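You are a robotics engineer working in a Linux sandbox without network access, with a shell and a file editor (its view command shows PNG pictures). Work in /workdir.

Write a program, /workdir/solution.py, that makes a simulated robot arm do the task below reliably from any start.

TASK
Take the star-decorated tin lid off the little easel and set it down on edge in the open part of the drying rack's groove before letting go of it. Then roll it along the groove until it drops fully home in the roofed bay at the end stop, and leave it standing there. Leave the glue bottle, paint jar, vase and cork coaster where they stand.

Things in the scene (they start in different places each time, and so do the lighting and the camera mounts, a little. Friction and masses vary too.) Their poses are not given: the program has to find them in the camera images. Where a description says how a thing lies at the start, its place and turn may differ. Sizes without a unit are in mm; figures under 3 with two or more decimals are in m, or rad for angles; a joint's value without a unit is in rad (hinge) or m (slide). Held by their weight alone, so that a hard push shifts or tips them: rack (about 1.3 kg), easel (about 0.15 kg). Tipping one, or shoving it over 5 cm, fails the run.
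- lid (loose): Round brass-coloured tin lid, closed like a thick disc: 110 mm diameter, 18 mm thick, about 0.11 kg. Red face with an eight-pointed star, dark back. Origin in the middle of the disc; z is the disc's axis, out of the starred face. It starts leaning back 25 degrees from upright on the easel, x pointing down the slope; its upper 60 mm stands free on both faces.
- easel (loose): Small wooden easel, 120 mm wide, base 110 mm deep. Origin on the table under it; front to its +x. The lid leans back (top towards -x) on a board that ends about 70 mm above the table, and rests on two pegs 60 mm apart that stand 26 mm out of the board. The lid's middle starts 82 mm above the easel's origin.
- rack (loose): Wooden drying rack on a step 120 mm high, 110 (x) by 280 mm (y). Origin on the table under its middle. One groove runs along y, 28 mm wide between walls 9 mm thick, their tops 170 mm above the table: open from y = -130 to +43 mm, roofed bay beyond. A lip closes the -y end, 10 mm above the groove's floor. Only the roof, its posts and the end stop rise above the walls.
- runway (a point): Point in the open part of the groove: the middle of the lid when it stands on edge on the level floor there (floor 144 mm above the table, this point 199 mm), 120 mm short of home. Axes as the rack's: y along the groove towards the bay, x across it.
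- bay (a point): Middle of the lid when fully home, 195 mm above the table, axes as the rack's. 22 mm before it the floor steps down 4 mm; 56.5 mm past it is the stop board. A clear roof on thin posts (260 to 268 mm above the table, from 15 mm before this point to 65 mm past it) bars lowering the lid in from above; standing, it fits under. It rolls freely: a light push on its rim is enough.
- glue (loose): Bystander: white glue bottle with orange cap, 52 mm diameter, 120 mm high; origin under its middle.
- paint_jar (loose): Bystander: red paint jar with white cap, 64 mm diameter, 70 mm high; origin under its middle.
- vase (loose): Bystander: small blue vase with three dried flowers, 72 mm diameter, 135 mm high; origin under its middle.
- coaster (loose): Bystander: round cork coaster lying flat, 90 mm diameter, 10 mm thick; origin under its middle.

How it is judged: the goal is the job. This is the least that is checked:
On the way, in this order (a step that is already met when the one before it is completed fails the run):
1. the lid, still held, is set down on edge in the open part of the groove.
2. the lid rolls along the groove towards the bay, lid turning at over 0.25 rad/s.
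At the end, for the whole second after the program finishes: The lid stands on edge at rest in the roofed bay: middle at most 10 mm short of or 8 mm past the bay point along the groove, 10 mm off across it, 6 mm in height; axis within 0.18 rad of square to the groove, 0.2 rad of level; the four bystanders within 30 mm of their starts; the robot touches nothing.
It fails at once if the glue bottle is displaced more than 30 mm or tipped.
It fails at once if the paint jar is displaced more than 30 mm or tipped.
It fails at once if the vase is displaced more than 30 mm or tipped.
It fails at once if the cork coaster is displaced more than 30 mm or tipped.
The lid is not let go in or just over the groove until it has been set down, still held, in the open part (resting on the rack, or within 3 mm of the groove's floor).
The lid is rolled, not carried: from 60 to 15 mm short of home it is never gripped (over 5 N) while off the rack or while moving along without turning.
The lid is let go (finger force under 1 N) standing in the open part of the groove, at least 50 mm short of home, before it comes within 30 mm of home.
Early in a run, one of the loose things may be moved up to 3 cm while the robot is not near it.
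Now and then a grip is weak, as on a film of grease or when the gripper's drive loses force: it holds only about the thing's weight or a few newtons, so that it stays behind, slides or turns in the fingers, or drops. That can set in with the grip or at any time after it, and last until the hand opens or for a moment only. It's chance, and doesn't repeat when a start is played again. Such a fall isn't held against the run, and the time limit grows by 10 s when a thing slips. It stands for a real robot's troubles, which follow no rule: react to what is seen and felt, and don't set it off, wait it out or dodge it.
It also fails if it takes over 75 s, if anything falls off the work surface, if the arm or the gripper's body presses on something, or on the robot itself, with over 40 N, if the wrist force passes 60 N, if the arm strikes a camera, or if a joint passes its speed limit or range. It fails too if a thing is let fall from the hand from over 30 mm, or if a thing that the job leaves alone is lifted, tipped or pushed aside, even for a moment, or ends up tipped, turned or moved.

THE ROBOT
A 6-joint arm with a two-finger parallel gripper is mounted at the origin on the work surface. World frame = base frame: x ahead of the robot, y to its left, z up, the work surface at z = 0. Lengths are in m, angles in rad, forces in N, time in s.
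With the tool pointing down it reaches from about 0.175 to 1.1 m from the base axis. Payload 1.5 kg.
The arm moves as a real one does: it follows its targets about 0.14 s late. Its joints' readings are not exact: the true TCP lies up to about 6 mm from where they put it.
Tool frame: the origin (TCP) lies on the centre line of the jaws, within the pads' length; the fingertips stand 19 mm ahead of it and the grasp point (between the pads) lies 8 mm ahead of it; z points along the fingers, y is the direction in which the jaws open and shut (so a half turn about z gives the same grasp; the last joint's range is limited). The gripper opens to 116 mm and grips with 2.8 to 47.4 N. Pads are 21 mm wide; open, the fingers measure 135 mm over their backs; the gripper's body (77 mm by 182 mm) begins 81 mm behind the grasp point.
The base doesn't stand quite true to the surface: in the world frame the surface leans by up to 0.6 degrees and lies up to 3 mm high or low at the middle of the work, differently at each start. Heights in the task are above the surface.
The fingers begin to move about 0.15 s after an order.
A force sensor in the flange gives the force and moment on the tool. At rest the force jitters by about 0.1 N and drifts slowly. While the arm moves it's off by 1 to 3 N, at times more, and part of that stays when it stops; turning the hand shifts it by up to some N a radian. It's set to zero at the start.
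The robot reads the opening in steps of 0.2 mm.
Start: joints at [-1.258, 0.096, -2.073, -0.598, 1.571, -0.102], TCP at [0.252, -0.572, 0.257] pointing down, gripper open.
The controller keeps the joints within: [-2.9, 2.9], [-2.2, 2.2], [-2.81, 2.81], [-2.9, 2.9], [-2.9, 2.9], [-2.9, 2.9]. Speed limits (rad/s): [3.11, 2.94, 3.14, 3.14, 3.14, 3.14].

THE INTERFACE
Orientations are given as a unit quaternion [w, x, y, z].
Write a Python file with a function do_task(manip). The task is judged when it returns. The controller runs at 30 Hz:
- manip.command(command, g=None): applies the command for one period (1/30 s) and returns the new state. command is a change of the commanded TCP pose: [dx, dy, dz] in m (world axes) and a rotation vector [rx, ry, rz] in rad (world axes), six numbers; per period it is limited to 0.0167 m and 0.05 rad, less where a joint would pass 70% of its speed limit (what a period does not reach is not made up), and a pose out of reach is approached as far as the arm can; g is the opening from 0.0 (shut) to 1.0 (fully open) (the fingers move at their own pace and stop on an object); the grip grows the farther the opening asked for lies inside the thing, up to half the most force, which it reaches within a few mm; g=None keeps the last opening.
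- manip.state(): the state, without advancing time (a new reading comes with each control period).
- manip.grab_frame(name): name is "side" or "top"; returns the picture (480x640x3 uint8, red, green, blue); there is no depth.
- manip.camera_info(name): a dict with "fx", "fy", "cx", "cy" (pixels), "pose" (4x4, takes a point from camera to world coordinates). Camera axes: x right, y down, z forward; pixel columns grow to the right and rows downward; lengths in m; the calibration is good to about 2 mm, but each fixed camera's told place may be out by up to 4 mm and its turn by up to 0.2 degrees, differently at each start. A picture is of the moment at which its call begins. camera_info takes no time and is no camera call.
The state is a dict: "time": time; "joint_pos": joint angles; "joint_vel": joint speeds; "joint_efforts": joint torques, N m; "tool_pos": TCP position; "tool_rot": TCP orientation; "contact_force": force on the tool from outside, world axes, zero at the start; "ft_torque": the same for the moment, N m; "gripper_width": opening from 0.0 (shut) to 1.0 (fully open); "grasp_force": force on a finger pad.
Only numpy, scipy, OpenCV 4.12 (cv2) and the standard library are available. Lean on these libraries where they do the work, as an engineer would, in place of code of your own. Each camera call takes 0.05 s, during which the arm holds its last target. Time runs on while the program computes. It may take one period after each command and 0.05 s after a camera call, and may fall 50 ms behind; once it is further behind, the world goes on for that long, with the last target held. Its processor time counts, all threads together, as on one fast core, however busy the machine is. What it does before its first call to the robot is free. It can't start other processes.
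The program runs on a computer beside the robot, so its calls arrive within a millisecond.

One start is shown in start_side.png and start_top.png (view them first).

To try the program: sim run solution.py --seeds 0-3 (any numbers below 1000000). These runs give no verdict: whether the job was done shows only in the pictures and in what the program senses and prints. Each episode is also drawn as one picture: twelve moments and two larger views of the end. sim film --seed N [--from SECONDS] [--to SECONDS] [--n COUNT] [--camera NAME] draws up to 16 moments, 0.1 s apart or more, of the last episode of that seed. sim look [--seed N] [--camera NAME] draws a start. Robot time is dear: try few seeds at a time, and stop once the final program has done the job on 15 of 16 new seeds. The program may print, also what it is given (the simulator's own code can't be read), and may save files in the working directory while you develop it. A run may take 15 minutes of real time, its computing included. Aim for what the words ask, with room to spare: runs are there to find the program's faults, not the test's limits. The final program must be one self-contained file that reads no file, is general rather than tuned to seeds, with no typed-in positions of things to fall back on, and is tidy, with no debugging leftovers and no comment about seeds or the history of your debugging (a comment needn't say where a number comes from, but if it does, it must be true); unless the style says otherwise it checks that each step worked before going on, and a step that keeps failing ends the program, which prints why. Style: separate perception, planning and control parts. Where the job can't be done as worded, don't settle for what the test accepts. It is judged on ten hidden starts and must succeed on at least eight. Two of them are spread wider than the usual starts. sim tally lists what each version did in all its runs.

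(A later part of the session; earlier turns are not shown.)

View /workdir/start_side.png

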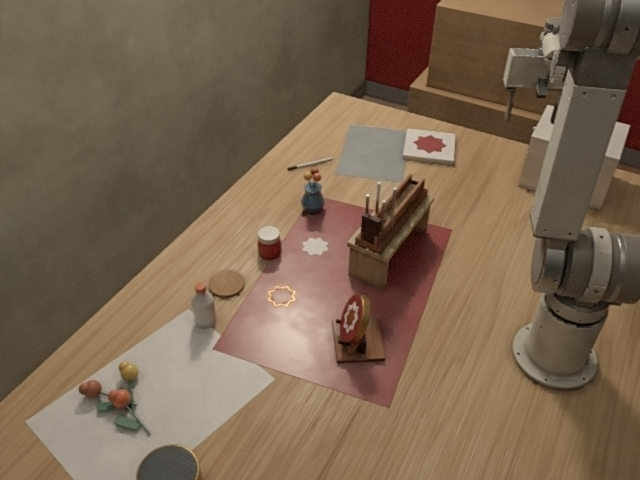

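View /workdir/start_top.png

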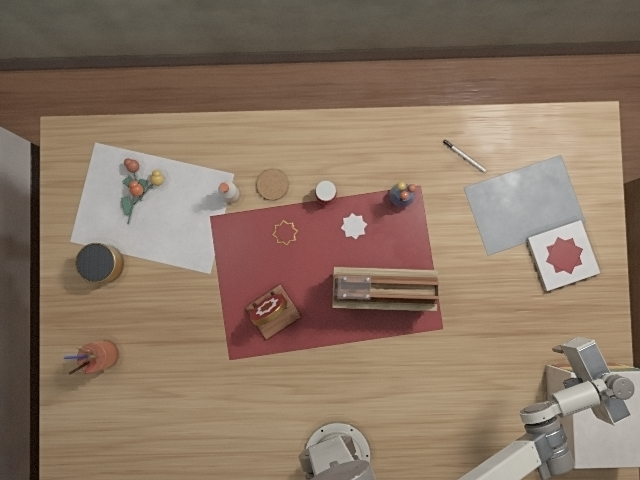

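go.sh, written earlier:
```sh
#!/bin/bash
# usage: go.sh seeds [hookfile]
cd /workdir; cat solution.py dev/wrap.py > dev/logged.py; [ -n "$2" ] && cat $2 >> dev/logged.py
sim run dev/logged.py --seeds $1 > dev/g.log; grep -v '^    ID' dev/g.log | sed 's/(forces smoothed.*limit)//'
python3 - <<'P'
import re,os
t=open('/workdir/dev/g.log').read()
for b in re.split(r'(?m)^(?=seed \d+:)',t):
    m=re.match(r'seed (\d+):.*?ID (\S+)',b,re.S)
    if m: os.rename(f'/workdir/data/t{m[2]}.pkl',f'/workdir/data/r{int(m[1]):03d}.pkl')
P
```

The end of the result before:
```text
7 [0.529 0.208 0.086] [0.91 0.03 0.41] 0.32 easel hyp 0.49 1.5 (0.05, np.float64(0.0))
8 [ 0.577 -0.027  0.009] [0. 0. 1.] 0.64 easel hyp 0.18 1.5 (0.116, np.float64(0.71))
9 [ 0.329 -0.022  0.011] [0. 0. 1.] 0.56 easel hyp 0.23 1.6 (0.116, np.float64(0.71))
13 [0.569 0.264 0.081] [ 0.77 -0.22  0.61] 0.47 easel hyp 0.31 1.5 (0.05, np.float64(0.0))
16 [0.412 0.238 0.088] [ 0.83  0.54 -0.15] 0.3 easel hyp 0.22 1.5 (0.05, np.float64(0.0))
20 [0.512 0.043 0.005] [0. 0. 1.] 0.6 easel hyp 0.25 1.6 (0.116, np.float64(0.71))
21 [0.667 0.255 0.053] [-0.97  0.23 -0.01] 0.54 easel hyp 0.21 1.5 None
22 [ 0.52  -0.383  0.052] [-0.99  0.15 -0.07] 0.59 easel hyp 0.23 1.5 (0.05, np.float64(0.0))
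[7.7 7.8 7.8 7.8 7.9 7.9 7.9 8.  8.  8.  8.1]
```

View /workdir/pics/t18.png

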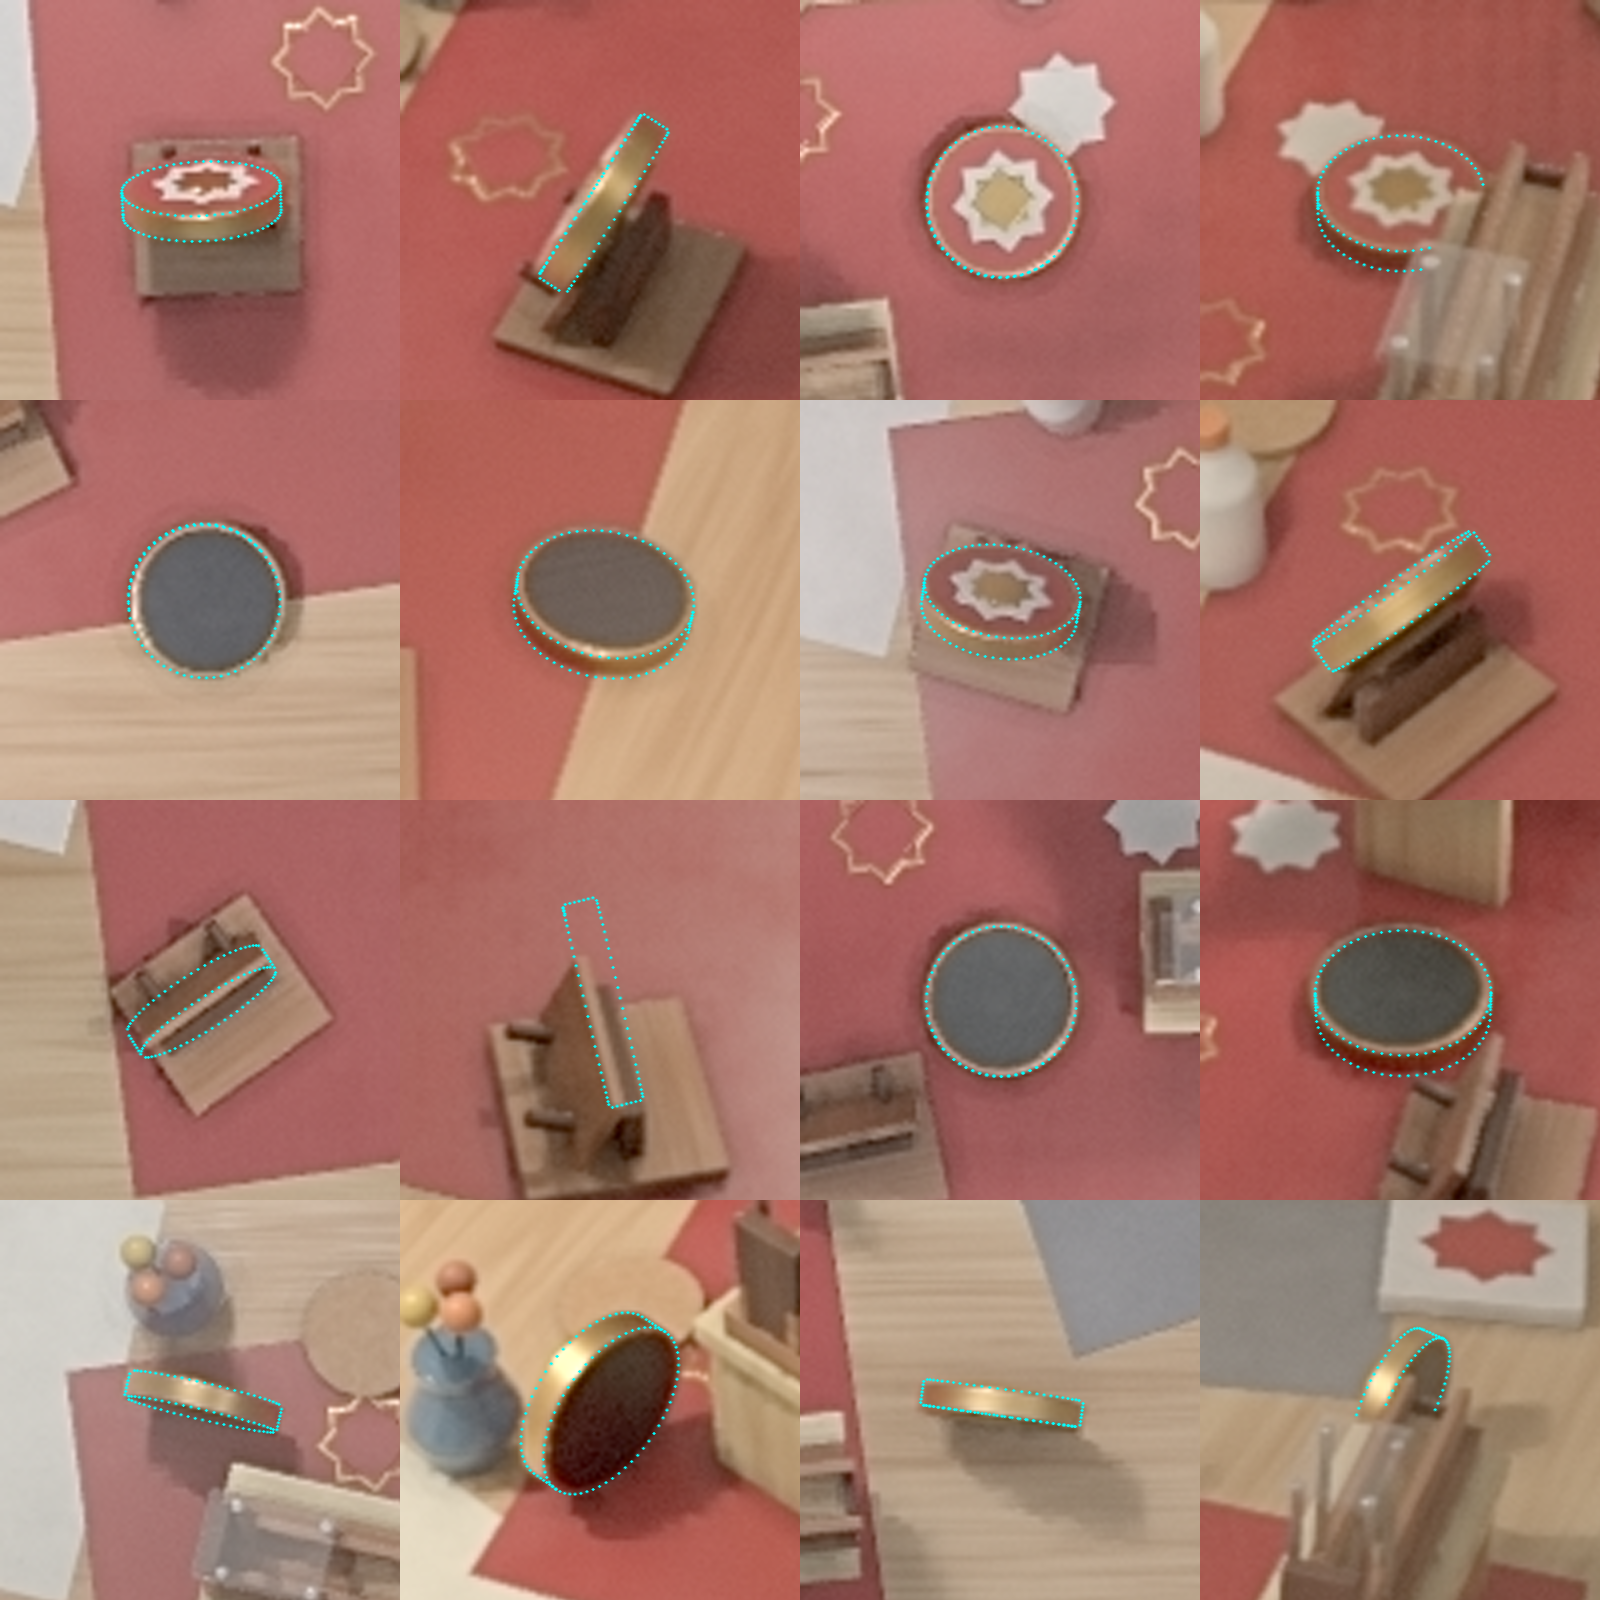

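```bash
cd /workdir; dev/go.sh 20,22 dev/h.py; sed -n '/^# Perception/,$p' solution.py | sed -n '/^def same_scene/,$p'; awk 'length>120' solution.py
```

```text
seed 20: ran (54.1 s, 3.73 s of it while the program computed)
  peaks : {'wrist_N': 8.48, 'joint_speed': 0.5}
  printed:
      1.1 s  rack at [ 0.546 -0.169], lid at [0.422 0.154]
    mode ('t', 3.3, 0.6, 22)
     10.8 s  lid picked up
    slack at 13.2 [0.376 0.127 0.413]
     14.0 s  transfer: the lid slipped out of the fingers
     16.9 s  lid found at [ 0.46  -0.014  0.008], axis [0. 0. 1.]
     29.9 s  lid picked up
     42.1 s  lid set down, felt at -1.2 mm from the floor's height
     45.2 s  lid stands 103 mm short of home
     52.7 s  lid is home, +0.2 mm from the bay point
    rack 0.57 lid_on_its_easel 0.53 rack 0.55 lid_on_its_easel 0.53 hand 0.63 rack 0.55 lid 0.65 lid 0.53 hand 0.55 rack 0.47 hand 0.53 lid_in_the_hand 0.48 lid_in_the_groove 0.47 hand 0.50 lid_in_the_groove 0.45
seed 22: ran (45.28 s, 3.35 s of it while the program computed)
  peaks : {'wrist_N': 5.12, 'joint_speed': 0.32}
  printed:
      1.1 s  rack at [ 0.428 -0.117], lid at [0.53  0.196]
    mode ('t', 3.4, 0.6, 22)
     11.4 s  lid picked up
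    slack at 13.7 [ 0.592 -0.035  0.274]
     14.6 s  transfer: the lid slipped out of the fingers
     17.4 s  lid found at [ 0.52  -0.334  0.051], axis [-0.98  0.18 -0.08]
     25.4 s  lid picked up
     35.1 s  lid set down, felt at -3.4 mm from the floor's height
     36.4 s  lid stands 115 mm short of home
     43.9 s  lid is home, +0.3 mm from the bay point
    rack 0.58 lid_on_its_easel 0.52 rack 0.63 lid_on_its_easel 0.51 hand 0.53 rack 0.58 lid 0.52 lid 0.41 hand 0.51 rack 0.56 hand 0.51 lid_in_the_hand 0.49 lid_in_the_groove 0.50 hand 0.56 lid_in_the_groove 0.59
seed 20 drawn, picture: /workdir/pics/film_121_20.png
seed 22 drawn, picture: /workdir/pics/film_121_22.png
2 run
def same_scene(first, second):
    change = cv2.absdiff(cv2.blur(first, (5, 5)), cv2.blur(second, (5, 5)))
    return np.count_nonzero(change.max(2) > 18) < 60


def refine(views, parts, start, spread, others=(), shift_spread=0.0):
    """Pull a model onto the nearest edges; returns its pose and the share of its outline matched.

    `spread` is how far the pose may be expected to change along and about its own axes.
    With a `shift_spread` the last view's calibration shift is fitted as well.
    """
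    scale = np.r_[spread, shift_spread, shift_spread]
    at, total = start, np.zeros(8)
    for widths in ((1.6, 1.3, 1.0), (1.0, 0.8, 0.7), (0.6, 0.6, 0.6)):
        samples = []
        for view in views:
            points, pixels, normals = view.outline(placed(parts, at), others)
            if len(points):
                axes = at[:3, :3].T[:, None]
                motions = np.vstack([axes + 0 * points, np.cross(axes, points - at[:3, 3])])
                slopes = ((view.project(points + 1e-5 * motions) - pixels) * normals).sum(-1).T / 1e-5
                rows = np.hstack([slopes, normals * (view is views[-1])]) * scale
                samples.append((rows, *view.edges_across(pixels, normals)))
        if not samples:
            return at, 0.0
        rows, offsets, weights = map(np.vstack, zip(*samples))
        step = np.zeros(8)
        for width in np.repeat(widths, 2):
            near = weights * np.exp(-0.5 * ((offsets - (rows @ step)[:, None]) / width) ** 2)
            share = near / (near.sum(1, keepdims=True) + 0.25)
            step = np.linalg.solve(rows.T @ (rows * share.sum(1)[:, None]) + np.eye(8),
                                   rows.T @ (share * offsets).sum(1) - total)
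        total += step
        change = step * scale
        at = at @ pose(change[:3], change[3:6])
        views[-1].shift = views[-1].shift + change[6:]
    return at, near.max(1).sum() / (len(near) + 20)


def slide(views, parts, start, shifts, others=()):
    """The best of the given world shifts of a model, and its match."""
    total, count = np.zeros(len(shifts)), 20
    for view in views:
        _, pixels, normals = view.outline(placed(parts, start), others)
        moves = view.project(start[:3, 3] + shifts) - view.project(start[:3, 3])
        reach = int(np.abs(moves).max()) + 2
        probes = (moves + reach).astype(np.float32)[None]
        total += cv2.remap(view.match_map(pixels, normals, reach), probes, None, cv2.INTER_LINEAR)[0]
        count += len(pixels)
    return moved(start, shifts[total.argmax()]), total.max() / count


def best(fits):
    return max(fits, key=lambda fit: fit[1])


def scan_table(top, parts, attitudes, height, keep, allowed=None):
    """Likely poses of a thing anywhere in front of the robot, judged from the top view.

    `attitudes` are its possible poses over the origin and `height` is that of its main edges.
    `allowed` tells for points at that height whether the thing's middle may be there.
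    """
    found, reach = [], 80
    lattice = grid(span(reach, 1), span(reach, 1))[:, ::-1]
    for middle in grid([0.35, 0.7], [-0.4, 0.0, 0.4], [height]):
        spots = top.on_plane(top.project(middle) + lattice, height)
        free = True if allowed is None else allowed(spots)
        for attitude in attitudes if np.any(free) else ():
            at = moved(attitude, middle * [1, 1, 0])
            _, pixels, normals = top.outline(placed(parts, at))
            match = top.match_map(pixels[::2], normals[::2], reach).ravel() * free / len(pixels)
            found.append((match.max(), moved(at, spots[match.argmax()] - middle)))
    chosen = []
    for _, at in sorted(found, key=lambda item: -item[0]):
        changes = (np.abs(difference(at, other)) for other in chosen)
        if len(chosen) < keep and all(gap[:3].max() > 0.02 or gap[3:].max() > 0.2 for gap in changes):
            chosen.append(at)
    return chosen


def vacant(spots, taken, margin):
    """Which spots on the table lie further than a margin from the outline of every part."""
    free = np.ones(len(spots), bool)
    for solid, at in taken:
        centre, size, angle = cv2.minAreaRect(apply(at, solid.bulk)[:, :2].astype(np.float32))
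        inside = local(pose((*centre, 0), UP * np.radians(angle)), spots)[:, :2]
        free &= (np.abs(inside) > np.array(size) / 2 + margin).any(1)
    return free


def turned(angles):
    return [pose(turn=UP * angle) for angle in angles]


def slide_standing(views, parts, guess, reach, turns, others=()):
    """The best pose on the table within a given reach and given turns of a guess."""
    shifts = grid(span(reach, 1.5 * MM), span(reach, 1.5 * MM), span(4 * MM * (len(views) - 1), 2 * MM))
    return best(slide(views, parts, guess @ turn, shifts, others) for turn in turned(turns))[0]


def table_shift(views):
    """The side view's shift that lays the top view's edges, taken to be on the table, over its own."""
    top, side = views
    rows, columns = np.nonzero(cv2.Canny(top.picture.astype(np.uint8), 50, 100))
    xx, xy, yy = top.tensor[rows, columns].T
    angle = np.arctan2(2 * xy, xx - yy) / 2
    pixels = np.column_stack([columns, rows])
    points = top.on_plane(pixels, 0)
    tangents = unit(top.on_plane(pixels + np.column_stack([-np.sin(angle), np.cos(angle)]), 0) - points)
    near = (np.abs(points[:, :2] - [0.55, 0]) < [0.35, 0.5]).all(1)
    _, pixels, normals = side.in_picture(points[near], tangents[near])
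    reach = 11
    return side.shift + cv2.minMaxLoc(side.match_map(pixels, normals, reach))[3] - reach


def fit_rack(views, guess, rough_shift):
    """Fit the rack to the top view, and trim the side view's shift to agree with it."""
    top, side = views
    at = slide_standing([top], RACK_PARTS, guess, 20 * MM, span(0.06, 0.03))
    at, _ = refine([top], RACK_PARTS, at, ON_LEVEL_TABLE)
    side.shift = rough_shift
    _, pixels, normals = side.outline(placed(RACK_PARTS, at))
    reach = 2
    side.shift = rough_shift + cv2.minMaxLoc(side.match_map(pixels, normals, reach))[3] - reach
    return (*refine(views, RACK_PARTS, at, ON_LEVEL_TABLE, shift_spread=1), side.shift)


def roof_end_first(top, rack):
    """The rack's pose turned so that +y points to its grey, roofed end."""
    def greyness(at):
        patch = grid(span(12 * MM, 4 * MM), np.linspace(65, 115, 10) * MM, [268 * MM])
        red, _, blue = top.colours(apply(at, patch)).mean(0)
        return blue / (red + 1)
    return max(rack, rack @ pose(turn=UP * np.pi), key=greyness)


def find_rack(views):
    """The rack's pose, its match and the side view's shift."""
    guesses = scan_table(views[0], [(RACK_SKETCH, HERE)], turned(span(np.pi / 2, 0.06)), 0.13, 3)
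    rough_shift = table_shift(views)
    return best(fit_rack(views, roof_end_first(views[0], at), rough_shift) for at in guesses)


def track_standing(views, parts, last, others):
    """Find again a thing on the table that may have been moved a little."""
    at = slide_standing(views, parts, last, 39 * MM, span(0.12, 0.04), others)
    return refine(views, parts, at, ON_TABLE, others, shift_spread=0.1)


def find_standing(views, parts, turns, height, allowed, others):
    """The pose and match of a thing that stands anywhere on the table."""
    guesses = scan_table(views[0], parts, turned(turns), height, 6, allowed)
    nearby = span(0.06, 0.06) if len(turns) > 1 else [0]
    return best([(HERE, 0.0)] + [
        refine(views, parts, slide_standing(views, parts, at, 15 * MM, nearby, others), ON_TABLE, others)
        for at in guesses])


def find_easel(views, rack):
    """The easel with the lid on it."""
    taken = placed(RACK_PARTS, rack)
    return find_standing(views, DISPLAY_PARTS, span(np.pi, 0.12), 0.05,
                         lambda spots: vacant(spots, taken, 20 * MM), taken)


def find_bystanders(views, known):
    """The vase, paint jar, coaster and glue bottle, as obstacles, away from the known parts."""
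    top = views[0]
    across, along = np.arange(0.2, 0.95, 0.004), span(0.45, 0.004)
    table = grid(across, along, [0.04])
    red, _, blue = np.array([view.colours(table) for view in views]).T
    blueness = np.clip((blue - red) / (blue + 1), 0, 0.25).sum(1) * vacant(table, known, 0)
    blueness = blueness.reshape(len(across), -1)
    blueness = cv2.GaussianBlur(blueness, (0, 0), 5) - cv2.GaussianBlur(blueness, (0, 0), 10)
    found = placed(VASE_WITH_MARGIN, pose(table[blueness.argmax()] * [1, 1, 0]))

    def anywhere(spots):
        return (np.abs(spots[:, 1]) < along.max()) & vacant(spots, known, 15 * MM) & vacant(spots, found, 0)

    def under_orange_cap(spots):
        red, green, blue = top.colours(spots).T
        return anywhere(spots) & (red > 1.3 * green) & (green > 1.1 * blue)

    for parts, height, allowed in ((PAINT_JAR, 0.07, anywhere), (COASTER, 0.01, anywhere),
                                   (GLUE, 0.12, under_orange_cap)):
        at, match = find_standing(views, parts, [0], height, allowed, known)
        if match > BYSTANDER_MATCH:
            found += placed(parts, at)
    return found


def find_hand(views, tool, opening, others):
    """Where the pictures show the hand that the joint readings put at `tool`."""
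    parts = hand_parts(opening)
    at, _ = slide(views, parts, tool, grid(*[span(19.5 * MM, 1.5 * MM)] * 3), others)
    return refine(views, parts, at, [0.01] * 3 + [0.001] * 3, others)


def find_held_lid(views, tool, held, others):
    """The lid in the tool frame. It can have slid along the pads and turned about the jaws' axis."""
    by_faces = abs(held[1, 2]) > 0.5
    reach, turns, spread = ((48 * MM, [0], [0.005, 0.005, 0, 0, 0, 0]) if by_faces else
                            (18 * MM, span(0.9, 0.1), [0.003, 0.005, 0.005, 0.05, 0, 0]))
    shifts = grid(span(reach, 1.5 * MM), [0], span(reach, 1.5 * MM)) @ tool[:3, :3].T
    at, _ = best(slide(views, LID_PARTS, tool @ held @ pose(turn=(turn, 0, 0)), shifts, others) for turn in turns)
    at, match = refine(views, LID_PARTS, at, spread, others)
    return np.linalg.inv(tool) @ at, match


def groove_tint(top, rack):
    """How yellow the top view is where the lid's rim would show, for each place in the groove."""
    across, ahead = grid(span(4 * MM, 2 * MM), span(54 * MM, 2 * MM)).T
    rim = np.column_stack([across, ahead, ROLLING_Z + np.sqrt(LID_RADIUS ** 2 - ahead ** 2)])
    _, green, blue = np.array([top.colours(apply(rack, rim + [0, along, 0])) for along in GROOVE_PLACES]).T
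    return ((green - blue) / (green + 10)).mean(0)


def find_lid_in_groove(views, rack, empty_tint, others, beyond=LIP_Y):
    """The lid in the groove, past y = `beyond`: found by its brass rim, then fitted to its edges."""
    possible = GROOVE_PLACES >= min(beyond, BAY_Y - 3 * MM)
    brass = (groove_tint(views[0], rack) - empty_tint) * possible
    if brass.max() < LEAST_BRASS:
        return HERE, 0.0
    others = [*others, *placed(RACK_PARTS, rack)]
    shifts = grid(span(4 * MM, 1 * MM), [0], [0]) @ rack[:3, :3].T
    near = possible & (np.abs(GROOVE_PLACES - GROOVE_PLACES[brass.argmax()]) < 24 * MM)
    rough = [slide(views, LID_PARTS, lid_in_groove(rack, along), shifts, others)[0] for along in GROOVE_PLACES[near]]
    return best(refine(views, LID_PARTS, at, [0.0003, 0.0005, 0.003, 0.03, 0.03, 0], others) for at in rough)


def lies_flat(lid):
    return abs(lid[2, 2]) > np.cos(0.2) and lid[2, 3] < 22 * MM


def track_loose_lid(views, last, others):
    """Fit the lid again, in any attitude, close to where it was last seen."""
    if lies_flat(last):
        flat = pose((*last[:2, 3], LID_THICKNESS / 2))
        at = slide_standing(views, LID_PARTS, flat, 9 * MM, [0], others)
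        return refine(views, LID_PARTS, at, [0.005, 0.005, 0.001, 0, 0, 0], others, shift_spread=0.1)
    return refine(views, LID_PARTS, last, [0.002, 0.002, 0.002, 0.03, 0.03, 0], others)


def resting_height(tilt):
    return LID_RADIUS * np.sin(tilt) + LID_THICKNESS / 2 * np.cos(tilt)


def find_fallen_lid(views, earlier_looks, others):
    """The lid in any attitude, on the table or on the rack, among the edges that are new."""
    views = [view.new_since(earlier) for view, earlier in zip(views, zip(*earlier_looks))]
    top = views[0]
    flat = [pose(UP * resting_height(0))]
    leaning = [pose(UP * resting_height(tilt), UP * turn) @ pose(turn=(0, tilt, 0))
               for tilt in np.radians([15, 30, 45, 60, 75, 90])
               for turn in np.linspace(0, 2 * np.pi, int(22 * np.sin(tilt)), endpoint=False)]
    guesses = []
    for attitudes, keep, level in ((flat, 2, 0), (leaning, 6, 0), (flat + leaning, 2, WALL_TOP_Z)):
        raised = [moved(at, UP * level) for at in attitudes]
        guesses += scan_table(top, LID_PARTS, raised, raised[-1][2, 3], keep)
    fits = [(pose(UP), 0.0)]
    for at in guesses:
        axes = np.array([[1, 0, 0], [0, 1, 0], unit(top.pose[:3, 3] - at[:3, 3])])
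        shifts = grid(span(8 * MM, 2 * MM), span(8 * MM, 2 * MM), np.arange(-10, 60, 2) * MM) @ axes
        at, _ = best(slide(views, LID_PARTS, at @ pose(turn=turn), shifts, others)
                     for turn in grid(span(0.1, 0.1), span(0.1, 0.1), [0]))
        at, match = refine(views, LID_PARTS, at, [0.005, 0.005, 0.005, 0.1, 0.1, 0], others)
        if at[2, 3] > resting_height(np.arccos(min(abs(at[2, 2]), 1))) - 10 * MM:
< truncated lines 299-585 >
...e - rest
            return -extra @ direction > limit or np.linalg.norm(extra) > BUMP_FORCE

        def ended():
            return touched() or (stop is not None and stop())

        if self.go(goal, speed, ended, ramp=0.2):
            for _ in range(6):
                self.tick()
                if ended():
                    break
        contact = touched()
        if contact:
            lead = (self.commanded[:3, 3] - self.tool[:3, 3] - sag) @ direction
            self.tick(moved(self.commanded, -direction * lead))
        return contact

    def set_opening(self, opening):
        """Move the fingers and wait until they have stopped."""
        widths = []
        while len(widths) < 9 or (np.ptp(widths[-4:]) > 0.3 * MM and len(widths) < 2 * RATE):
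            self.tick(opening=opening)
            widths.append(self.opening)


class Job:
    """The steps of the task, each checked before the next."""

    def __init__(self, manip):
        self.robot = Robot(manip)
        self.park = moved(self.robot.tool, UP * 0.1)
        self.views, self.side_shift = None, np.zeros(2)
        self.earlier_looks, self.empty_tint = [], None
        self.rack = self.easel = None
        self.bystanders = []
        self.lid, self.on_easel = None, False    # the lid's pose while it rests where it was last seen
        self.held, self.grip_width = None, 0.0   # the lid's pose in the tool frame while it is held
        self.wall_landings = 0

    def report(self, text):
        print(f"{self.robot.state['time']:5.1f} s  {text}")

    def furniture(self):
        return placed(RACK_PARTS, self.rack) + placed(EASEL_PARTS, self.easel)

    def obstacles(self):
        return self.furniture() + self.bystanders + ROBOT_BASE

    def holding(self):
        return self.held is not None and self.robot.opening > self.grip_width - 4 * MM

    def check_hold(self):
        """Watches a carrying move, and ends it if the lid is gone."""
        if not self.holding():
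            raise StepFailed("the lid slipped out of the fingers")
        return False

    def seen(self, name, fit, least):
        """The pose of a fit that is good enough."""
        at, match = fit
        if match < least:
            raise StepFailed(f"cannot see the {name} (match {match:.2f})")
        return at

    def look(self):
        self.robot.wait(0.3)
        self.views = self.robot.look()
        self.views[1].shift = self.side_shift

    def track_rack(self, others):
        self.rack = self.seen("rack", track_standing(self.views, RACK_PARTS, self.rack, others), RACK_MATCH)

    def register_hand(self, others=()):
        robot = self.robot
        others = [*others, *arm_parts(robot.joints), *self.furniture()]
        fit = find_hand(self.views, moved(robot.tool, -robot.offset), robot.opening, others)
        robot.correct(self.seen("hand", fit, HAND_MATCH))

    def travel(self, goal, lid=None):
        """Take the empty hand to a pose, wide of things that may have been moved since they were seen."""
        robot = self.robot
        obstacles = self.obstacles() + ([] if lid is None else placed(LID_PARTS, lid))
        for path in plan_transit(robot.commanded, goal, hand_parts(robot.opening), obstacles, 45 * MM):
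            robot.follow(path)

    def carry(self, goal):
        """Take the lid gently to a pose, with room for it to sag in the fingers."""
        robot = self.robot
        sagged = moved(self.held, self.held[:3, 1] * 20 * MM)
        carried = hand_parts(self.grip_width) + [(LID, self.held), (LID, sagged)]
        for path in plan_transit(robot.commanded, goal, carried, self.obstacles(), 25 * MM):
            robot.follow(path, 0.25, self.check_hold, ramp=0.5)

    def survey(self):
        """Find everything while the arm is out of the way."""
        self.robot.go(self.park)
        self.look()
        *fit, self.side_shift = find_rack(self.views)
        self.rack = self.seen("rack", fit, RACK_MATCH)
        self.views[1].shift = self.side_shift
        self.easel = self.seen("lid on its easel", find_easel(self.views, self.rack), EASEL_MATCH)
        self.lid, self.on_easel = self.easel @ LID_ON_EASEL, True
        self.bystanders = find_bystanders(self.views, self.furniture())
        self.earlier_looks, self.empty_tint = [self.views], groove_tint(self.views[0], self.rack)
        self.report(f"rack at {self.rack[:2, 3].round(3)}, lid at {self.lid[:2, 3].round(3)}")

    def search(self):
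        """Clear the view and find the lid after it has got away."""
        robot = self.robot
        self.held = None
        robot.go(moved(robot.commanded, UP * np.clip(0.3 - robot.tool[2, 3], 0, 0.06)), 0.15)
        self.travel(self.park)
        self.look()
        self.track_rack([])
        rack = placed(RACK_PARTS, self.rack)
        easel, match = track_standing(self.views, EASEL_PARTS, self.easel, rack)
        if match > LID_MATCH:
            self.easel = easel
        fit = best([track_loose_lid(self.views, self.easel @ LID_ON_EASEL, self.furniture()),
                    find_lid_in_groove(self.views, self.rack, self.empty_tint, []),
                    find_fallen_lid(self.views, self.earlier_looks, self.furniture())])
        self.lid, self.on_easel = self.seen("lid", fit, LID_MATCH + 0.05), False
        self.bystanders = find_bystanders(self.views, self.furniture() + placed(LID_PARTS, self.lid))
        self.report(f"lid found at {self.lid[:3, 3].round(3)}, axis {self.lid[:3, 2].round(2)}")

    def line_up(self, lid):
        """Hover over the lid, measure it and the hand together, and return it with the grasp."""
        robot = self.robot
        for _ in range(3):
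            grasp = plan_grasp(lid, self.rack, self.obstacles(), robot.joints)
            robot.set_opening(grasp.opening)
            self.travel(moved(grasp.entry, UP * 30 * MM), lid)
            self.look()
            last = lid
            if self.on_easel:
                self.track_rack(robot.parts())
                self.views[1].shift = self.side_shift
                fit = track_standing(self.views, DISPLAY_PARTS, self.easel,
                                     robot.parts() + placed(RACK_PARTS, self.rack))
                self.easel = self.seen("lid on its easel", fit, EASEL_MATCH)
                lid = self.easel @ LID_ON_EASEL
                self.earlier_looks.append(self.views)
            else:
                lid = self.seen("lid", track_loose_lid(self.views, lid, robot.parts() + self.furniture()), LID_MATCH)
            self.register_hand()
            grasp = plan_grasp(lid, self.rack, self.obstacles(), robot.joints)
            if (np.linalg.norm(lid[:3, 3] - last[:3, 3]) < 10 * MM
                    and np.linalg.norm(difference(robot.tool, grasp.entry)[3:]) < 0.3):
                return lid, grasp
        raise StepFailed("the lid does not keep still")

    def reach_around(self, lid, grasp):
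        """Bring the open fingers to either side of the lid."""
        robot = self.robot
        if grasp.opening < MAX_OPENING:
            robot.go(grasp.entry)
            robot.wait(0.15)
            if not robot.press(grasp.goal, 0.06, 5.0):
                return
        else:
            # Across the rim there is little room: feel the way down, and shift if a finger lands on the lid.
            inward = unit(grasp.goal[:3, 3] - grasp.entry[:3, 3])
            for aside in (0, 3 * MM, -3 * MM, 6 * MM, -6 * MM):
                goal = moved(grasp.goal, grasp.goal[:3, 1] * aside)
                robot.go(moved(goal, -inward * 22 * MM), 0.1)
                robot.wait(0.3)
                touched = robot.press(moved(goal, inward * 10 * MM * lies_flat(lid)), 0.008, 2.0)
                if (goal[:3, 3] - robot.tool[:3, 3]) @ inward < 6 * MM:
                    robot.go(moved(robot.commanded, -inward * 2.5 * MM * touched), 0.02)
                    robot.wait(0.2)
                    return
                robot.go(moved(robot.commanded, -inward * 10 * MM), 0.05)
        robot.go(grasp.entry, 0.1)
        raise StepFailed("the fingers met something on their way around the lid")

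    def grip(self, width, opening):
        """Close on the lid, again if the grip is weak. Returns whether it is held firmly."""
        robot = self.robot
        for _ in range(2):
            robot.set_opening(0.0)
            if abs(robot.opening - width) < 3 * MM and not robot.grip_is_weak():
                return True
            self.report(f"poor grip: {robot.opening / MM:.1f} mm, {robot.state['grasp_force']:.1f} N")
            robot.set_opening(opening)
        return False

    def pick(self):
        robot = self.robot
        lid, self.lid = self.lid, None
        along = local(self.rack, lid[:3, 3])
        if abs(along[0]) < 14 * MM and 0 < along[1] < 0.13 and 0.18 < along[2] < 0.21:
            raise TaskError("the lid fell into the groove and ran under the roof without being set down")
        lid, grasp = self.line_up(lid)
        self.reach_around(lid, grasp)
        self.grip_width = 2 * LID_RADIUS if grasp.opening == MAX_OPENING else LID_THICKNESS
        if not self.grip(self.grip_width, grasp.opening):
            robot.go(grasp.entry, 0.1)
            raise StepFailed("could not grip the lid")
        self.held = lid_in_hand(local(robot.tool, lid[:3, 3]) * [1, 0, 1], lid[:3, 2] @ grasp.goal[:3, :3])
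        gripped = robot.commanded
        if not robot.go(grasp.entry, 0.1, robot.grip_is_weak) and self.holding():
            robot.wait(0.2)
            robot.press(moved(gripped, -UP * MM), 0.04, 3.0)
            robot.set_opening(grasp.opening)
            self.held = None
            robot.go(grasp.entry, 0.1)
            raise StepFailed("the grip weakened, so the lid was put back")
        self.check_hold()
        self.report("lid picked up")

    def bring_to_rack(self):
        """Carry the lid over the groove, and measure the rack, the hand and the lid together."""
        robot = self.robot
        move = plan_set_down(self.rack, self.held, self.grip_width, self.obstacles(), robot.joints)
        self.carry(showing_pose(move.entry, self.held, self.views[1].pose[:3, 3]))
        self.look()
        self.check_hold()
        lid = placed(LID_PARTS, robot.tool @ self.held)
        self.track_rack(robot.parts() + lid)
        self.register_hand(lid)
        self.measure_held_lid()

    def measure_held_lid(self):
        robot = self.robot
        fit = find_held_lid(self.views, robot.tool, self.held, robot.parts() + self.furniture())
        held = self.seen("lid in the hand", fit, LID_MATCH)
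        self.held = lid_in_hand(held[:3, 3], held[:3, 2])

    def height_over_floor(self):
        return local(self.rack, apply(self.robot.tool, self.held[:3, 3]))[2] - ROLLING_Z

    def set_down(self):
        """Lower the lid until it is felt to stand on the groove's floor, then let go."""
        robot = self.robot
        opening = min(self.grip_width + FINGER_ROOM, MAX_OPENING)
        move = plan_set_down(self.rack, self.held, opening, self.obstacles(), robot.joints)
        aside = (0, 3 * MM, -3 * MM, 6 * MM, -6 * MM)[self.wall_landings % 5]
        goal = moved(move.goal, self.rack[:3, 0] * aside)
        robot.follow(swing(robot.commanded, moved(goal, UP * 45 * MM)), 0.12, self.check_hold)
        robot.wait(0.25)
        felt = (robot.press(moved(goal, UP * 8 * MM), 0.02, 3.0, self.check_hold)
                or robot.press(moved(goal, -UP * 12 * MM), 0.009, 2.0, self.check_hold))
        if not felt:    # a weak grip lets the lid slide up between the pads instead
            self.look()
            self.measure_held_lid()
        height = self.height_over_floor()
        if height > 14 * MM:
            self.wall_landings += abs(height - GROOVE_DEPTH) < 8 * MM
            robot.go(moved(robot.commanded, UP * 30 * MM), 0.1)
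            raise StepFailed(f"the lid stopped {height / MM:.0f} mm above the groove's floor")
        if robot.grip_is_weak():
            robot.set_opening(opening)
            self.grip(self.grip_width, opening)
        robot.wait(0.25)
        self.check_hold()
        robot.set_opening(opening)
        self.held = None
        robot.go(moved(robot.commanded, UP * 90 * MM), 0.15)
        self.report(f"lid set down, {'felt' if felt else 'seen'} at {height / MM:+.1f} mm from the floor's height")

    def short_of_home(self, beyond=LIP_Y):
        """Look, and return how far the lid standing in the groove is from the bay point."""
        self.look()
        fit = find_lid_in_groove(self.views, self.rack, self.empty_tint, self.robot.parts(), beyond)
        return BAY_Y - local(self.rack, self.seen("lid in the groove", fit, LID_MATCH)[:3, 3])[1]

    def behind_lid(self):
        """Hover over the start of the pushing stroke, which is returned."""
        robot = self.robot
        stroke = plan_push(self.rack, self.obstacles(), robot.joints)
        self.travel(moved(stroke.entry, UP * 100 * MM), lid_in_groove(self.rack, RUNWAY_Y))
        return stroke

    def transfer(self):
        """Get the lid from wherever it is to stand in the open part of the groove."""
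        if not self.holding():
            if self.lid is None:
                self.search()
            self.pick()
        self.bring_to_rack()
        self.set_down()
        self.robot.tick(opening=PUSH_OPENING)
        self.behind_lid()
        self.report(f"lid stands {self.short_of_home() / MM:.0f} mm short of home")

    def roll(self):
        """Roll the lid home with the shut fingers, withdraw, and see that it is there."""
        robot = self.robot
        stroke = self.behind_lid()
        self.register_hand()
        robot.go(moved(stroke.entry, UP * 35 * MM))
        robot.wait(0.15)
        blocked = robot.press(stroke.entry, 0.05, 5.0) or robot.press(stroke.goal, 0.05, 6.0)
        robot.go(moved(robot.commanded, UP * 10 * MM - self.rack[:3, 1] * 25 * MM), 0.15)
        robot.go(moved(stroke.entry, UP * 100 * MM))
        short = self.short_of_home(LIP_Y if blocked else PUSH_END_Y)
        if short > 10 * MM:
            raise StepFailed(f"the lid is {short / MM:.0f} mm short of home after {'a blocked' if blocked else 'the'} push")
        self.report(f"lid is home, {-short / MM:+.1f} mm from the bay point")

    def run(self):
        for step in (self.survey, self.transfer, self.roll):
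            for _ in range(ATTEMPTS):
                try:
                    step()
                    break
                except StepFailed as failure:
                    self.report(f"{step.__name__}: {failure}")
            else:
                raise TaskError(f"{step.__name__} failed {ATTEMPTS} times")


def do_task(manip):
    job = Job(manip)
    try:
        job.run()
    except TaskError as error:
        job.report(f"giving up: {error}")
            raise StepFailed(f"the lid is {short / MM:.0f} mm short of home after {'a blocked' if blocked else 'the'} push")
```

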